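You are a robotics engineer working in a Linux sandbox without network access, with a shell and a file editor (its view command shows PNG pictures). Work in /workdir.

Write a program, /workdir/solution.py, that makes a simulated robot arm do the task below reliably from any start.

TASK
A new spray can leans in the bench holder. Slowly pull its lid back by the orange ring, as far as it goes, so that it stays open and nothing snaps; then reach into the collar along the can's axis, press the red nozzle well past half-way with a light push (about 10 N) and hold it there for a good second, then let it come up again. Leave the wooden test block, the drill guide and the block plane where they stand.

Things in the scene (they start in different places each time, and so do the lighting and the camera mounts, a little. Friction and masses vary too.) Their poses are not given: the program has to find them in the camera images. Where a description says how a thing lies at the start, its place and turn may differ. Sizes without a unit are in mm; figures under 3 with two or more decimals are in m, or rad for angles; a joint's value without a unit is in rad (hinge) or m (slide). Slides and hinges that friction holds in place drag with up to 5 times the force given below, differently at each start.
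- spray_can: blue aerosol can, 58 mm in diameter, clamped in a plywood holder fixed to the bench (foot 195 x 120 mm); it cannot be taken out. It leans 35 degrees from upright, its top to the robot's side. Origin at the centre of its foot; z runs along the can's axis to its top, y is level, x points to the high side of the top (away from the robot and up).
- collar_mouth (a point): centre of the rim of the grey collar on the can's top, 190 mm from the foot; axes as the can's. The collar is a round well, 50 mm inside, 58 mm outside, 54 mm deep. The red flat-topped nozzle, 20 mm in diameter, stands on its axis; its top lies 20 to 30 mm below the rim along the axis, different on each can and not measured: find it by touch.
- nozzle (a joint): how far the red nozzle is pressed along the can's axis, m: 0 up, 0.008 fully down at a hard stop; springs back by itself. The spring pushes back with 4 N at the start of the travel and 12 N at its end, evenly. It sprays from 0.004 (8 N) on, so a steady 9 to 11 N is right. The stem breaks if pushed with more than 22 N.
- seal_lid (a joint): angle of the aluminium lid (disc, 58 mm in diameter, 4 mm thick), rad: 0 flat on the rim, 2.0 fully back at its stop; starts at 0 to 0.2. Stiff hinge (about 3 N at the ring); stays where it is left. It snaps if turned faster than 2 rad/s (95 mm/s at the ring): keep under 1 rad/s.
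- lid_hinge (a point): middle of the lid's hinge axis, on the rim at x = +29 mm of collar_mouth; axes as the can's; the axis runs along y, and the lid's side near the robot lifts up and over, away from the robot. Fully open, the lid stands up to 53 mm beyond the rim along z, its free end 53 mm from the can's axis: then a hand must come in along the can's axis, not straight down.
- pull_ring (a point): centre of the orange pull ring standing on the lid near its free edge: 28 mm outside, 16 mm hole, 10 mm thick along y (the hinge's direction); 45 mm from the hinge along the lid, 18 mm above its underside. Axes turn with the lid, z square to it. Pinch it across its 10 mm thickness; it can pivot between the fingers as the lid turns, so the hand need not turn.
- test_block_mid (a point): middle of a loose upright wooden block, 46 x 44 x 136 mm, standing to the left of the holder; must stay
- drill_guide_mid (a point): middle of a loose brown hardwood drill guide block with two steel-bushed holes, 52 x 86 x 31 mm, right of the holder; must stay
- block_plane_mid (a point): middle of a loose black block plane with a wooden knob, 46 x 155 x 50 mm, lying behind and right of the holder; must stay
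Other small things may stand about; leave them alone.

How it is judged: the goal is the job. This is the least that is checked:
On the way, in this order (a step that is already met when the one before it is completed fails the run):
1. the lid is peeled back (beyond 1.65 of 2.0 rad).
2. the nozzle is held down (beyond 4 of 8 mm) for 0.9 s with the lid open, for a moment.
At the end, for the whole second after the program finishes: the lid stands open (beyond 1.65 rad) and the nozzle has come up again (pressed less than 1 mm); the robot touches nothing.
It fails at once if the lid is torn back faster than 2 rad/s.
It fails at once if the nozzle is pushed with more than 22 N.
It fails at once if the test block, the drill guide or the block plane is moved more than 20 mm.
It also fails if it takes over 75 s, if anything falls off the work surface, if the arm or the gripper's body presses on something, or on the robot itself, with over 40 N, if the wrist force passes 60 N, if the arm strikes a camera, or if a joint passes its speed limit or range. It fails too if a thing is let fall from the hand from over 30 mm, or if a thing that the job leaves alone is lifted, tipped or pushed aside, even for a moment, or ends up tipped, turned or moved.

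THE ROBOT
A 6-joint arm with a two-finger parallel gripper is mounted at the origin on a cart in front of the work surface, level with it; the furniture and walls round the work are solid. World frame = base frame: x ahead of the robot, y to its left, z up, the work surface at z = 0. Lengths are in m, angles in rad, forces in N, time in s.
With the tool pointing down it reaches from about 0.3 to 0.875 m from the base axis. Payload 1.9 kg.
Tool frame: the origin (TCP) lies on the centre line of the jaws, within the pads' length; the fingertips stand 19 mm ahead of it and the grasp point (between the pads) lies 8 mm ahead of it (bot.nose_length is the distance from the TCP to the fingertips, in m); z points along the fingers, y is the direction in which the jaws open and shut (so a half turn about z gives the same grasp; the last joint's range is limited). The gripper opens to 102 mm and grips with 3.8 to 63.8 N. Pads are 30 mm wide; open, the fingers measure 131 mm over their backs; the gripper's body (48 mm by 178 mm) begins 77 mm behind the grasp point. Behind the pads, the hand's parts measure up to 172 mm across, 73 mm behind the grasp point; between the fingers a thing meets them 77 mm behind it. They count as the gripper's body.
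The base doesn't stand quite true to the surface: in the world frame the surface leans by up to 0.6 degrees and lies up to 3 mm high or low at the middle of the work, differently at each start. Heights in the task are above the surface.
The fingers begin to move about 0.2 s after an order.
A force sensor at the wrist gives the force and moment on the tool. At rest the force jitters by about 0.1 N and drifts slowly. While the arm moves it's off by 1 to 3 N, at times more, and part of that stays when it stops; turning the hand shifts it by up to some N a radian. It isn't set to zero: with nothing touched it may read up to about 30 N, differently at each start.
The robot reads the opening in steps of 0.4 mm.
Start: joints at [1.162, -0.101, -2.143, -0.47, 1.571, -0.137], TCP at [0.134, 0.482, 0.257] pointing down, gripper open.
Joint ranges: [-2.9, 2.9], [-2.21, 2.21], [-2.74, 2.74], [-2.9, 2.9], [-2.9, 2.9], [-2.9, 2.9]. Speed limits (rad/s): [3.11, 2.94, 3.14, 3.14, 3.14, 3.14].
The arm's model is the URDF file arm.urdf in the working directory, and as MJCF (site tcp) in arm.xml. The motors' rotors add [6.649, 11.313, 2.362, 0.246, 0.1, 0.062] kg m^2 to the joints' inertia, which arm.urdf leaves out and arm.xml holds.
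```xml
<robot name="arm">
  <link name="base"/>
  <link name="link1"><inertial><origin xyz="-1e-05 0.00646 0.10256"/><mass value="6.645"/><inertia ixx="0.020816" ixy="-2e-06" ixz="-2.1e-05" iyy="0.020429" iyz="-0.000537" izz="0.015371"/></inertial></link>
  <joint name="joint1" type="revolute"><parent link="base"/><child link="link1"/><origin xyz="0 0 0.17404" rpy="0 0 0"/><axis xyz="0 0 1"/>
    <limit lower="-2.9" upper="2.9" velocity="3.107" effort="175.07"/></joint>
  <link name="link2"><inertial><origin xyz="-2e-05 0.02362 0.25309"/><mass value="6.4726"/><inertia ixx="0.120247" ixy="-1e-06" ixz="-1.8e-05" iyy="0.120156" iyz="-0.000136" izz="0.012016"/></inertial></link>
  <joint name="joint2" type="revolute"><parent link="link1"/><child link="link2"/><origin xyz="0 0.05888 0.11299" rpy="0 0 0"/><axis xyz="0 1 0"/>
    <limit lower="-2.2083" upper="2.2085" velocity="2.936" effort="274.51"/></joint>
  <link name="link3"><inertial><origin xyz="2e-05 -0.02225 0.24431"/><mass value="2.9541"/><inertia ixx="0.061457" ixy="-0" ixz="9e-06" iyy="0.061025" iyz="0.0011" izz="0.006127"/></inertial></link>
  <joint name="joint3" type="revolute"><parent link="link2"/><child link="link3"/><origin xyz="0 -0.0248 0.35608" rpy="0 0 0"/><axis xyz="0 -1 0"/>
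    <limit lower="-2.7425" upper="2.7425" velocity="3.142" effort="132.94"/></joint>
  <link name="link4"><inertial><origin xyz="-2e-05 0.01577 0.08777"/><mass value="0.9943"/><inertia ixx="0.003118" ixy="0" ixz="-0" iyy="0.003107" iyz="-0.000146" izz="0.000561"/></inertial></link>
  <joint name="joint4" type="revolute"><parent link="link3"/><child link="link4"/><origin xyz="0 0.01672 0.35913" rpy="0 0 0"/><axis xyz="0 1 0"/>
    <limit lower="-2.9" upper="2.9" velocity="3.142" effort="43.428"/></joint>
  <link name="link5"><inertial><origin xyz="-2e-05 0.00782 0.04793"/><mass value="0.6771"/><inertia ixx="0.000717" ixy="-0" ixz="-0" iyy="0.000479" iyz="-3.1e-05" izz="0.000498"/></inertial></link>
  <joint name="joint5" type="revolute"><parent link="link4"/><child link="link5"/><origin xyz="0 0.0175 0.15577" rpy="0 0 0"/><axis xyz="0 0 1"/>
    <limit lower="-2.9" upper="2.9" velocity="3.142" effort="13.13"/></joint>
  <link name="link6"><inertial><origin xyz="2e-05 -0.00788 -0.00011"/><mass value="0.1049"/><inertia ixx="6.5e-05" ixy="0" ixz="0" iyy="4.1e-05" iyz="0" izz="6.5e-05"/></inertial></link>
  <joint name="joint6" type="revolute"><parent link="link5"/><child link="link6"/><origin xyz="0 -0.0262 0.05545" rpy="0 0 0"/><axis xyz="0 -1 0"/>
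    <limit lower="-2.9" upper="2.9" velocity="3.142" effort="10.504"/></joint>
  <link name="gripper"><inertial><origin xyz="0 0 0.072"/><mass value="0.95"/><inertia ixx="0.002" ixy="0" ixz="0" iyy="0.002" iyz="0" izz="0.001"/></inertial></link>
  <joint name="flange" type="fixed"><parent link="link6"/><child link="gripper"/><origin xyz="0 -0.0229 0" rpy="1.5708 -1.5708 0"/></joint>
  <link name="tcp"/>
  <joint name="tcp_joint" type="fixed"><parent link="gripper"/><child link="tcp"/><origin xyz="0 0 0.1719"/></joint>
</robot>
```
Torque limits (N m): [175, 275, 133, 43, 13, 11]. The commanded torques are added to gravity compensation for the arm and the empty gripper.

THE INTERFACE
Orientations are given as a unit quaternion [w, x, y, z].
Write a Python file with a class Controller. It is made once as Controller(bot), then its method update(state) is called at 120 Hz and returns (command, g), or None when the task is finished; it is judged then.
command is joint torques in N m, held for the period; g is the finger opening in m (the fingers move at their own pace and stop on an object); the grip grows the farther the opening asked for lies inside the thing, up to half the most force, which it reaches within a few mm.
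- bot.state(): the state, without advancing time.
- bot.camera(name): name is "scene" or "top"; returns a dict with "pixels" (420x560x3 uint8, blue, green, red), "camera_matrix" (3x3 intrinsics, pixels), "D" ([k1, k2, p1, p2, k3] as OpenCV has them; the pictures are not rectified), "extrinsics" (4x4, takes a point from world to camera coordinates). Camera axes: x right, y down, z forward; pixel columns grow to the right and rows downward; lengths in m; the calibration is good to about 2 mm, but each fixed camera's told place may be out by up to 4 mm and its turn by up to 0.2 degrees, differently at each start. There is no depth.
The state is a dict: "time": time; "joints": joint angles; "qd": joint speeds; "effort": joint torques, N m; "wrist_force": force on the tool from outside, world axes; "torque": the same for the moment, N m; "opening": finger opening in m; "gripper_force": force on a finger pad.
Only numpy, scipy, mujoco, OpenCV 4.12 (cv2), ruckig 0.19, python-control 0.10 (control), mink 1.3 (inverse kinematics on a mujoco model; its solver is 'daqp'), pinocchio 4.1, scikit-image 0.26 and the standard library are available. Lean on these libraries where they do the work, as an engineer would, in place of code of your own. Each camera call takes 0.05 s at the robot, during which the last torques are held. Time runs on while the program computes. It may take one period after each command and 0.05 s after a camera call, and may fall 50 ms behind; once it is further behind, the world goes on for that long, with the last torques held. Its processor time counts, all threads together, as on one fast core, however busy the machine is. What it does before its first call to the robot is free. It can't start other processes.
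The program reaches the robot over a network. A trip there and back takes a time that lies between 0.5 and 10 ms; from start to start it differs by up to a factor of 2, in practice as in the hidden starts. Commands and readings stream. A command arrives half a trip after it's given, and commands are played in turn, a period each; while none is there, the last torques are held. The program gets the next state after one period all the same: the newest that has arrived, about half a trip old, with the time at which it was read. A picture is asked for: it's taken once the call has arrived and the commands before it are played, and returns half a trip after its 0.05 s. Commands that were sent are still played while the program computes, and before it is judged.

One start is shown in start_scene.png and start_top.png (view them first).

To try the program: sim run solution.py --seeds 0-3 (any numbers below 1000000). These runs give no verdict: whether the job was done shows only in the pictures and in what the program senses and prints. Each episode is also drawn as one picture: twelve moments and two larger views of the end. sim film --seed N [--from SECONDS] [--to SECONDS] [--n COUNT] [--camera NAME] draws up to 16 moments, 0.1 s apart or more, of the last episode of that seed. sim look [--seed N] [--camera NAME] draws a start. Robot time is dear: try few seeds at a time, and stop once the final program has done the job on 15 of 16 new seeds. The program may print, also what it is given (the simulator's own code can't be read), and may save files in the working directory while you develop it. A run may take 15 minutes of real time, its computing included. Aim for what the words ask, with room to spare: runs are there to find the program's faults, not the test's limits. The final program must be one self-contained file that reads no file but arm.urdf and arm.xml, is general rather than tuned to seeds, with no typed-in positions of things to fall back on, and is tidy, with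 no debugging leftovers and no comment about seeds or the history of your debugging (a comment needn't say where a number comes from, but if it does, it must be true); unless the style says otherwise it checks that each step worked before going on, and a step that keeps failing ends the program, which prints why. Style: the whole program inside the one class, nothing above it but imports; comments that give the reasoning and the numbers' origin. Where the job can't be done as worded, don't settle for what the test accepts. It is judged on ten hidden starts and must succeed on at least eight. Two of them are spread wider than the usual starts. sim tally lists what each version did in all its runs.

View /workdir/start_scene.png

View /workdir/start_top.png

```bash
cd /workdir; ls -la; cat arm.xml; sim --help; sim run --help; sim look --help; sim film --help; nproc
```

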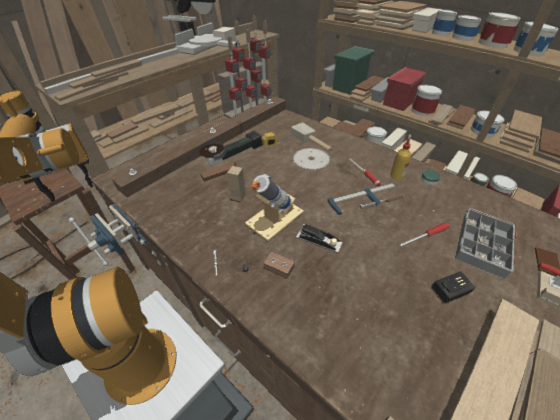

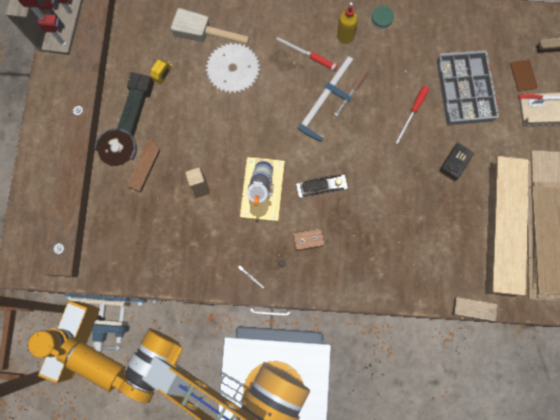

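```text
total 692
drwxr-xr-x  3 agent agent   4096 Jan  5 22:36 .
drwxr-xr-x 23 root  root    4096 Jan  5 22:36 ..
-rw-r--r--  1 agent agent   3054 Jan  1  1970 arm.urdf
-rw-r--r--  1 agent agent   2091 Jan  1  1970 arm.xml
drwxr-xr-x  2 agent agent   4096 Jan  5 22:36 pics
-rw-r--r--  1 agent agent 364650 Jan  1  1970 start_scene.png
-rw-r--r--  1 agent agent 316596 Jan  1  1970 start_top.png
<mujoco model="arm">
  <compiler angle="radian" eulerseq="XYZ"/>
  <worldbody>
    <body name="link1" pos="0 0 0.17404" euler="0 0 0">
      <joint name="joint1" axis="0 0 1" range="-2.9 2.9" armature="6.65"/>
      <inertial pos="-1e-05 0.00646 0.10256" mass="6.645" fullinertia="0.020816 0.020429 0.015371 -2e-06 -2.1e-05 -0.000537"/>
      <body name="link2" pos="0 0.05888 0.11299" euler="0 0 0">
        <joint name="joint2" axis="0 1 0" range="-2.2083 2.2085" armature="11.3"/>
        <inertial pos="-2e-05 0.02362 0.25309" mass="6.4726" fullinertia="0.120247 0.120156 0.012016 -1e-06 -1.8e-05 -0.000136"/>
        <body name="link3" pos="0 -0.0248 0.35608" euler="0 0 0">
          <joint name="joint3" axis="0 -1 0" range="-2.7425 2.7425" armature="2.36"/>
          <inertial pos="2e-05 -0.02225 0.24431" mass="2.9541" fullinertia="0.061457 0.061025 0.006127 -0 9e-06 0.0011"/>
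          <body name="link4" pos="0 0.01672 0.35913" euler="0 0 0">
            <joint name="joint4" axis="0 1 0" range="-2.9 2.9" armature="0.246"/>
            <inertial pos="-2e-05 0.01577 0.08777" mass="0.9943" fullinertia="0.003118 0.003107 0.000561 0 -0 -0.000146"/>
            <body name="link5" pos="0 0.0175 0.15577" euler="0 0 0">
              <joint name="joint5" axis="0 0 1" range="-2.9 2.9" armature="0.0996"/>
              <inertial pos="-2e-05 0.00782 0.04793" mass="0.6771" fullinertia="0.000717 0.000479 0.000498 -0 -0 -3.1e-05"/>
              <body name="link6" pos="0 -0.0262 0.05545" euler="0 0 0">
                <joint name="joint6" axis="0 -1 0" range="-2.9 2.9" armature="0.0619"/>
                <inertial pos="2e-05 -0.00788 -0.00011" mass="0.1049" fullinertia="6.5e-05 4.1e-05 6.5e-05 0 0 0"/>
                <body name="gripper" pos="0 -0.0229 0" euler="1.5708 -1.5708 0">
                  <inertial pos="0 0 0.072" mass="0.95" diaginertia="0.002 0.002 0.001"/>
                  <site name="tcp" pos="0 0 0.1719"/>
                </body>
              </body>
            </body>
          </body>
        </body>
      </body>
    </body>
  </worldbody>
</mujoco>usage: sim [-h] {run,look,film,tally} ...

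positional arguments:
  {run,look,film,tally}

options:
  -h, --help            show this help message and exit
usage: sim run [-h] [--seeds SEEDS] [--film] program

positional arguments:
  program

options:
  -h, --help     show this help message and exit
  --seeds SEEDS
  --film
usage: sim look [-h] [--seed SEED] [--camera CAMERA]

options:
  -h, --help       show this help message and exit
  --seed SEED
  --camera CAMERA
usage: sim film [-h] [--seed SEED] [--from START] [--to STOP] [--n N]
                [--camera CAMERA]

options:
  -h, --help       show this help message and exit
  --seed SEED
  --from START
  --to STOP
  --n N
  --camera CAMERA
4
```

```bash
cd /workdir; mkdir -p data; cat > grab.py <<'E'
import numpy as np, pickle, os
class Controller:
    def __init__(s, bot):
        s.bot=bot
        d={n:bot.camera(n) for n in ("scene","top")}
        d['top2']=bot.camera('top')
        d['state']=bot.state()
        k="%.5f"%d['top']['extrinsics'][0][3]
        pickle.dump(d,open('data/g_%s.pkl'%k,'wb'))
        print('KEY',k,bot.nose_length,[a for a in dir(bot) if a[0]!='_'])
    def update(s,st): return None
E
time sim run grab.py --seeds 0-11; ls data pics; sim look --seed 1 --camera top
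```

```text
seed 0: ran (1.45 s)
  peaks (forces smoothed over 0.04 s; joint_speed as a share of its limit): {'wrist_N': 0.03, 'joint_speed': 0.0}
  printed:
    KEY 0.01758 0.019 ['Unreachable', 'camera', 'nose_length', 'state']
seed 1: ran (1.45 s)
  peaks (forces smoothed over 0.04 s; joint_speed as a share of its limit): {'wrist_N': 0.02, 'joint_speed': 0.0}
  printed:
    KEY 0.00697 0.019 ['Unreachable', 'camera', 'nose_length', 'state']
seed 2: ran (1.45 s)
  peaks (forces smoothed over 0.04 s; joint_speed as a share of its limit): {'wrist_N': 0.02, 'joint_speed': 0.0}
  printed:
    KEY 0.02055 0.019 ['Unreachable', 'camera', 'nose_length', 'state']
seed 3: ran (1.45 s)
  peaks (forces smoothed over 0.04 s; joint_speed as a share of its limit): {'wrist_N': 0.02, 'joint_speed': 0.0}
  printed:
    KEY 0.01220 0.019 ['Unreachable', 'camera', 'nose_length', 'state']
seed 4: ran (1.45 s)
  peaks (forces smoothed over 0.04 s; joint_speed as a share of its limit): {'wrist_N': 0.03, 'joint_speed': 0.0}
  printed:
    KEY 0.03058 0.019 ['Unreachable', 'camera', 'nose_length', 'state']
seed 5: ran (1.45 s)
  peaks (forces smoothed over 0.04 s; joint_speed as a share of its limit): {'wrist_N': 0.03, 'joint_speed': 0.0}
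  printed:
    KEY 0.01923 0.019 ['Unreachable', 'camera', 'nose_length', 'state']
seed 6: ran (1.45 s)
  peaks (forces smoothed over 0.04 s; joint_speed as a share of its limit): {'wrist_N': 0.02, 'joint_speed': 0.0}
  printed:
    KEY -0.01671 0.019 ['Unreachable', 'camera', 'nose_length', 'state']
seed 7: ran (1.45 s)
  peaks (forces smoothed over 0.04 s; joint_speed as a share of its limit): {'wrist_N': 0.02, 'joint_speed': 0.0}
  printed:
    KEY -0.01199 0.019 ['Unreachable', 'camera', 'nose_length', 'state']
seed 8: ran (1.45 s)
  peaks (forces smoothed over 0.04 s; joint_speed as a share of its limit): {'wrist_N': 0.03, 'joint_speed': 0.0}
  printed:
    KEY 0.04239 0.019 ['Unreachable', 'camera', 'nose_length', 'state']
seed 9: ran (1.45 s)
  peaks (forces smoothed over 0.04 s; joint_speed as a share of its limit): {'wrist_N': 0.03, 'joint_speed': 0.0}
  printed:
    KEY -0.01762 0.019 ['Unreachable', 'camera', 'nose_length', 'state']
seed 10: ran (1.45 s)
  peaks (forces smoothed over 0.04 s; joint_speed as a share of its limit): {'wrist_N': 0.02, 'joint_speed': 0.0}
  printed:
    KEY -0.00208 0.019 ['Unreachable', 'camera', 'nose_length', 'state']
seed 11: ran (1.45 s)
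  peaks (forces smoothed over 0.04 s; joint_speed as a share of its limit): {'wrist_N': 0.03, 'joint_speed': 0.0}
  printed:
    KEY -0.00200 0.019 ['Unreachable', 'camera', 'nose_length', 'state']
12 run
data:
g_-0.00200.pkl
g_-0.00208.pkl
g_-0.01199.pkl
g_-0.01671.pkl
g_-0.01762.pkl
g_0.00697.pkl
g_0.01220.pkl
g_0.01758.pkl
g_0.01923.pkl
g_0.02055.pkl
g_0.03058.pkl
g_0.04239.pkl

pics:
picture: /workdir/pics/look_1.png

real	0m10.209s
user	0m0.015s
sys	0m0.004s
```

```bash
cd /workdir; i=0; for k in 0.01758 0.00697 0.02055 0.01220 0.03058 0.01923 -0.01671 -0.01199 0.04239 -0.01762 -0.00208 -0.00200; do mv data/g_$k.pkl data/s$i.pkl; i=$((i+1)); done
cat > v.py <<'E'
import pickle,numpy as np,cv2
np.set_printoptions(precision=4,suppress=True)
for i in (0,1):
    d=pickle.load(open(f'data/s{i}.pkl','rb'))
    for n in ('scene','top'):
        c=d[n];E=np.array(c['extrinsics']);print(n,np.array(c['camera_matrix']),c['D'],np.linalg.inv(E),sep='\n')
    print(d['state']); print(np.std(d['top']['pixels'].astype(float)-d['top2']['pixels']))
for n in ('scene','top'):
    ims=[pickle.load(open(f'data/s{i}.pkl','rb'))[n]['pixels'] for i in range(12)]
    cv2.imwrite(f'pics/all_{n}.png',np.vstack([np.hstack(ims[r*3:r*3+3]) for r in range(4)]))
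print(cv2.imread('pics/look_1.png').shape)
E
python3 v.py
```

View /workdir/pics/all_top.png

View /workdir/pics/all_scene.png

```text
scene
[[279.865    0.     277.0175]
 [  0.     279.865  210.6288]
 [  0.       0.       1.    ]]
[-0.0545  0.      0.      0.      0.    ]
[[ 0.6859 -0.5247  0.5043  0.0921]
 [-0.7272 -0.4681  0.5021 -0.4318]
 [-0.0274 -0.7111 -0.7026  0.7404]
 [ 0.      0.      0.      1.    ]]
top
[[552.2506   0.     283.1267]
 [  0.     552.2506 201.6054]
 [  0.       0.       1.    ]]
[-0.0525  0.      0.      0.      0.    ]
[[-0.0021 -0.9797  0.2006  0.2236]
 [-1.      0.0029  0.0039  0.0097]
 [-0.0044 -0.2006 -0.9797  1.6944]
 [ 0.      0.      0.      1.    ]]
{'time': 0.15, 'joints': array([ 1.162 , -0.1009, -2.1434, -0.4698,  1.5708, -0.137 ]), 'qd': array([-0.    ,  0.0002, -0.0002, -0.0003,  0.0006,  0.0003]), 'effort': array([ -0.0048, -15.7845,  19.2122,  -4.3603,   0.0067,   0.042 ]), 'wrist_force': array([  6.205 ,  12.0905, -20.1766]), 'torque': array([ 0.3153, -0.374 , -0.1316]), 'gripper_force': 0.0, 'opening': 0.101787}
1.282772206332713
scene
[[279.865    0.     277.0175]
 [  0.     279.865  210.6288]
 [  0.       0.       1.    ]]
[-0.0545  0.      0.      0.      0.    ]
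[[ 0.6893 -0.5126  0.5119  0.1135]
 [-0.7244 -0.4798  0.495  -0.4094]
 [-0.0081 -0.7121 -0.7021  0.7482]
 [ 0.      0.      0.      1.    ]]
top
[[552.2506   0.     283.1267]
 [  0.     552.2506 201.6054]
 [  0.       0.       1.    ]]
[-0.0525  0.      0.      0.      0.    ]
[[-0.0191 -0.9849  0.1723  0.2396]
 [-0.9998  0.0181 -0.0069  0.0086]
 [ 0.0037 -0.1724 -0.985   1.691 ]
 [ 0.      0.      0.      1.    ]]
{'time': 0.15, 'joints': array([ 1.162 , -0.1009, -2.1434, -0.4698,  1.5708, -0.137 ]), 'qd': array([-0.    ,  0.0003,  0.0001, -0.0001,  0.0004, -0.0002]), 'effort': array([ -0.1361, -15.5354,  19.2794,  -4.3777,   0.0202,  -0.0364]), 'wrist_force': array([  1.8592, -11.3892,  -5.1845]), 'torque': array([-0.1308,  0.0365, -0.1219]), 'gripper_force': 0.0, 'opening': 0.101787}
1.3206836779107325
(420, 560, 3)
```

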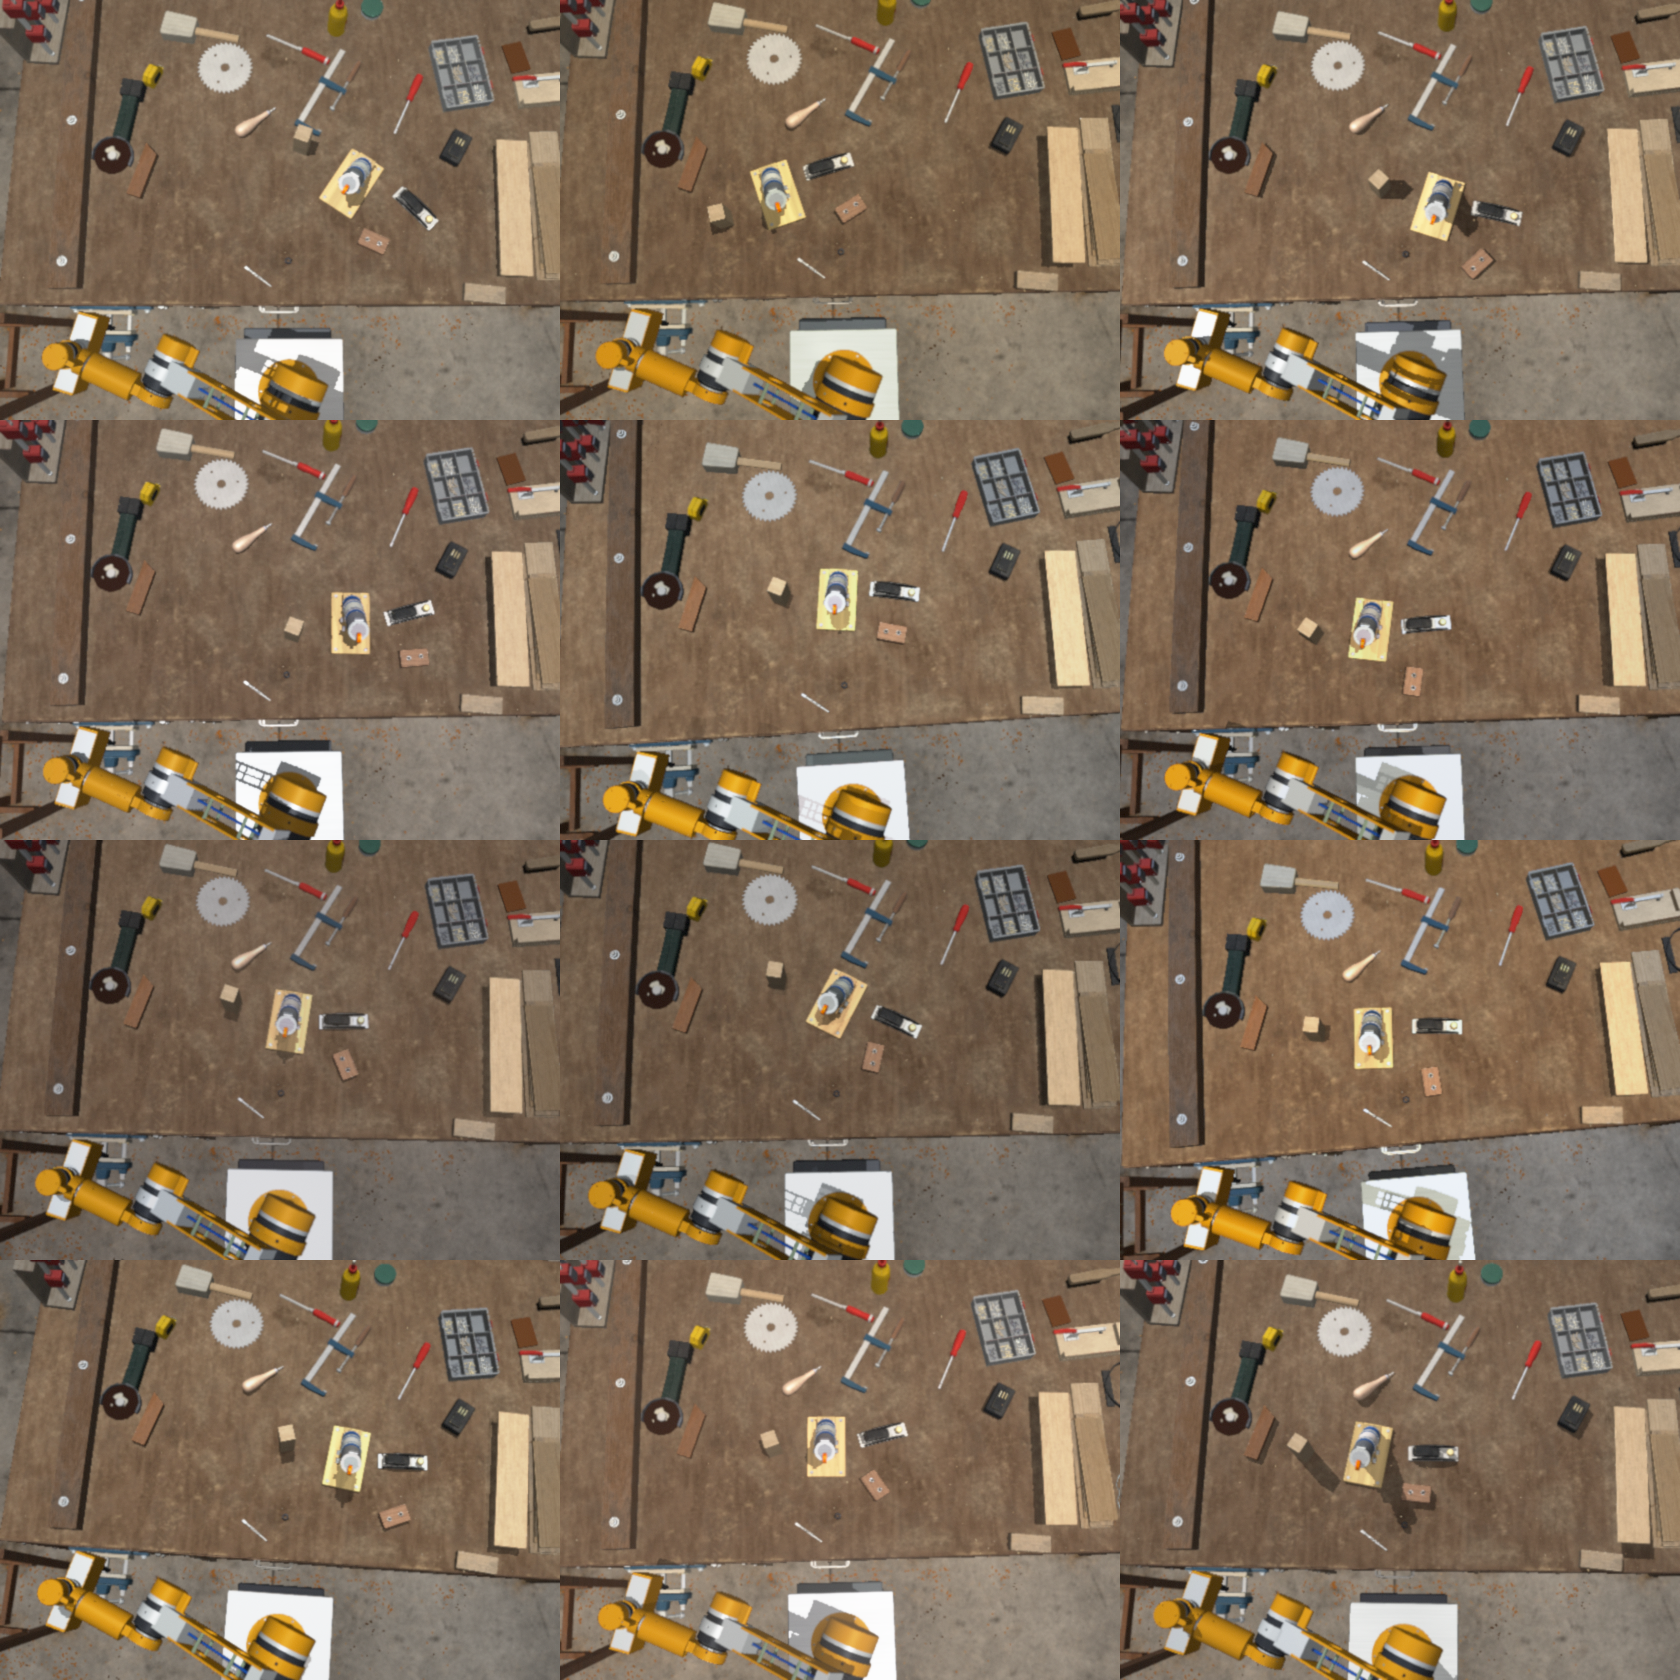

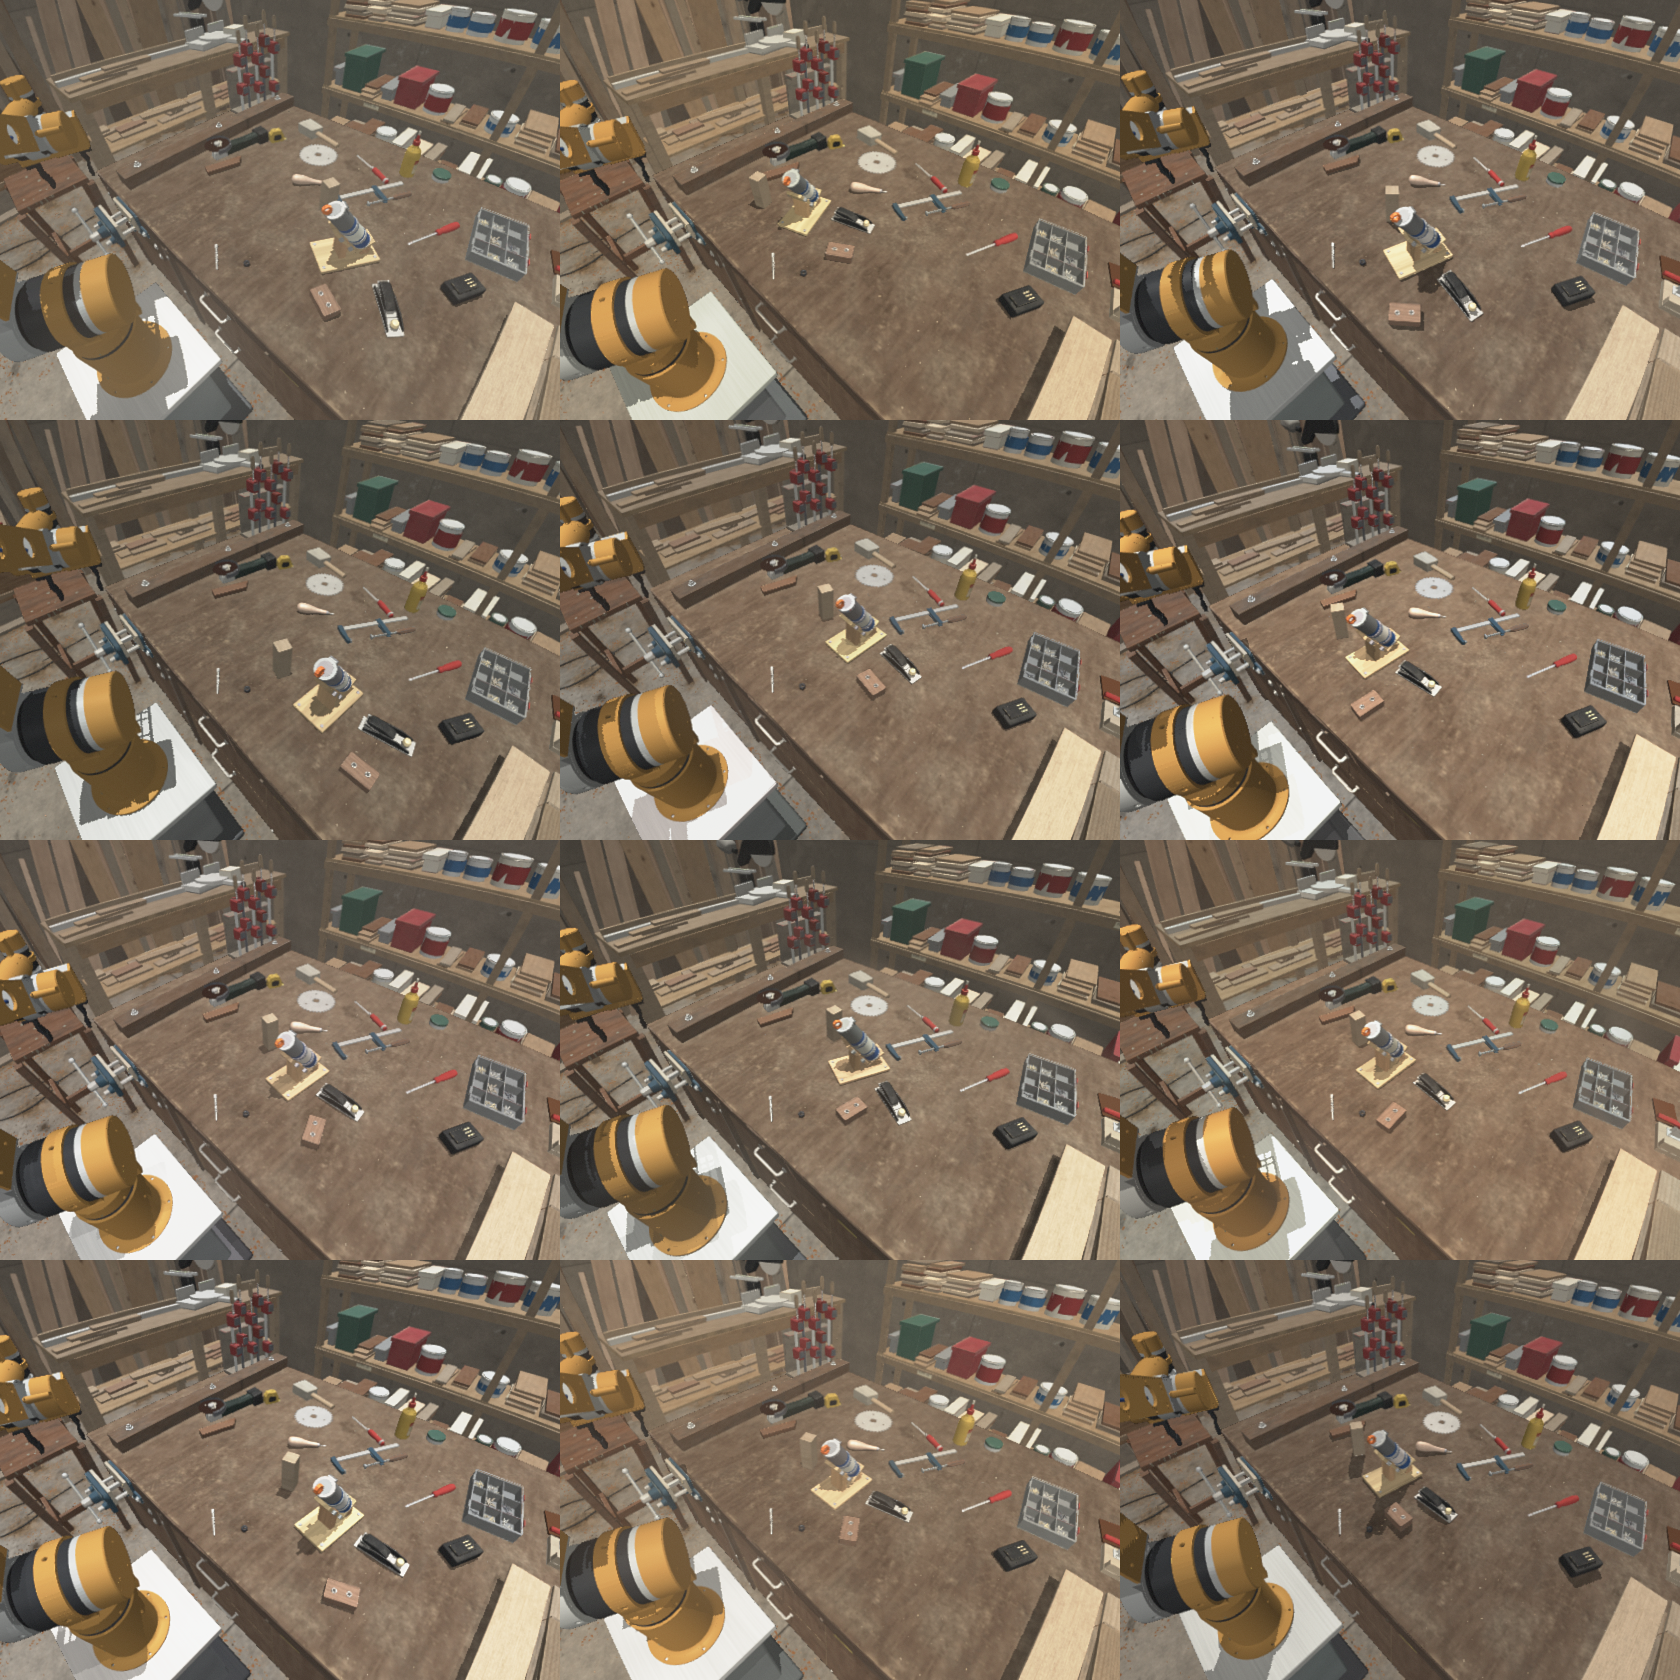

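```bash
cd /workdir; cat > v2.py <<'E'
import pickle,numpy as np,cv2
T=[(351,183),(217,195),(317,205),(350,203),(277,180),(250,209),(289,181),(277,163),(253,198),(346,198),(266,186),(248,195)]
S=[(343,236),(243,203),(297,241),(328,273),(294,208),(254,222),(296,226),(297,210),(266,216),(329,255),(280,213),(270,205)]
for n,C in (('scene',S),('top',T)):
    ims=[]
    for i in range(12):
        im=pickle.load(open(f'data/s{i}.pkl','rb'))[n]['pixels'];x,y=C[i]
        ims.append(cv2.resize(im[y-42:y+42,x-42:x+42],None,fx=5.5,fy=5.5,interpolation=cv2.INTER_CUBIC))
    cv2.imwrite(f'pics/z_{n}.png',np.vstack([np.hstack(ims[r*4:r*4+4]) for r in range(3)]))
E
python3 v2.py
```

View /workdir/pics/z_top.png

View /workdir/pics/z_scene.png

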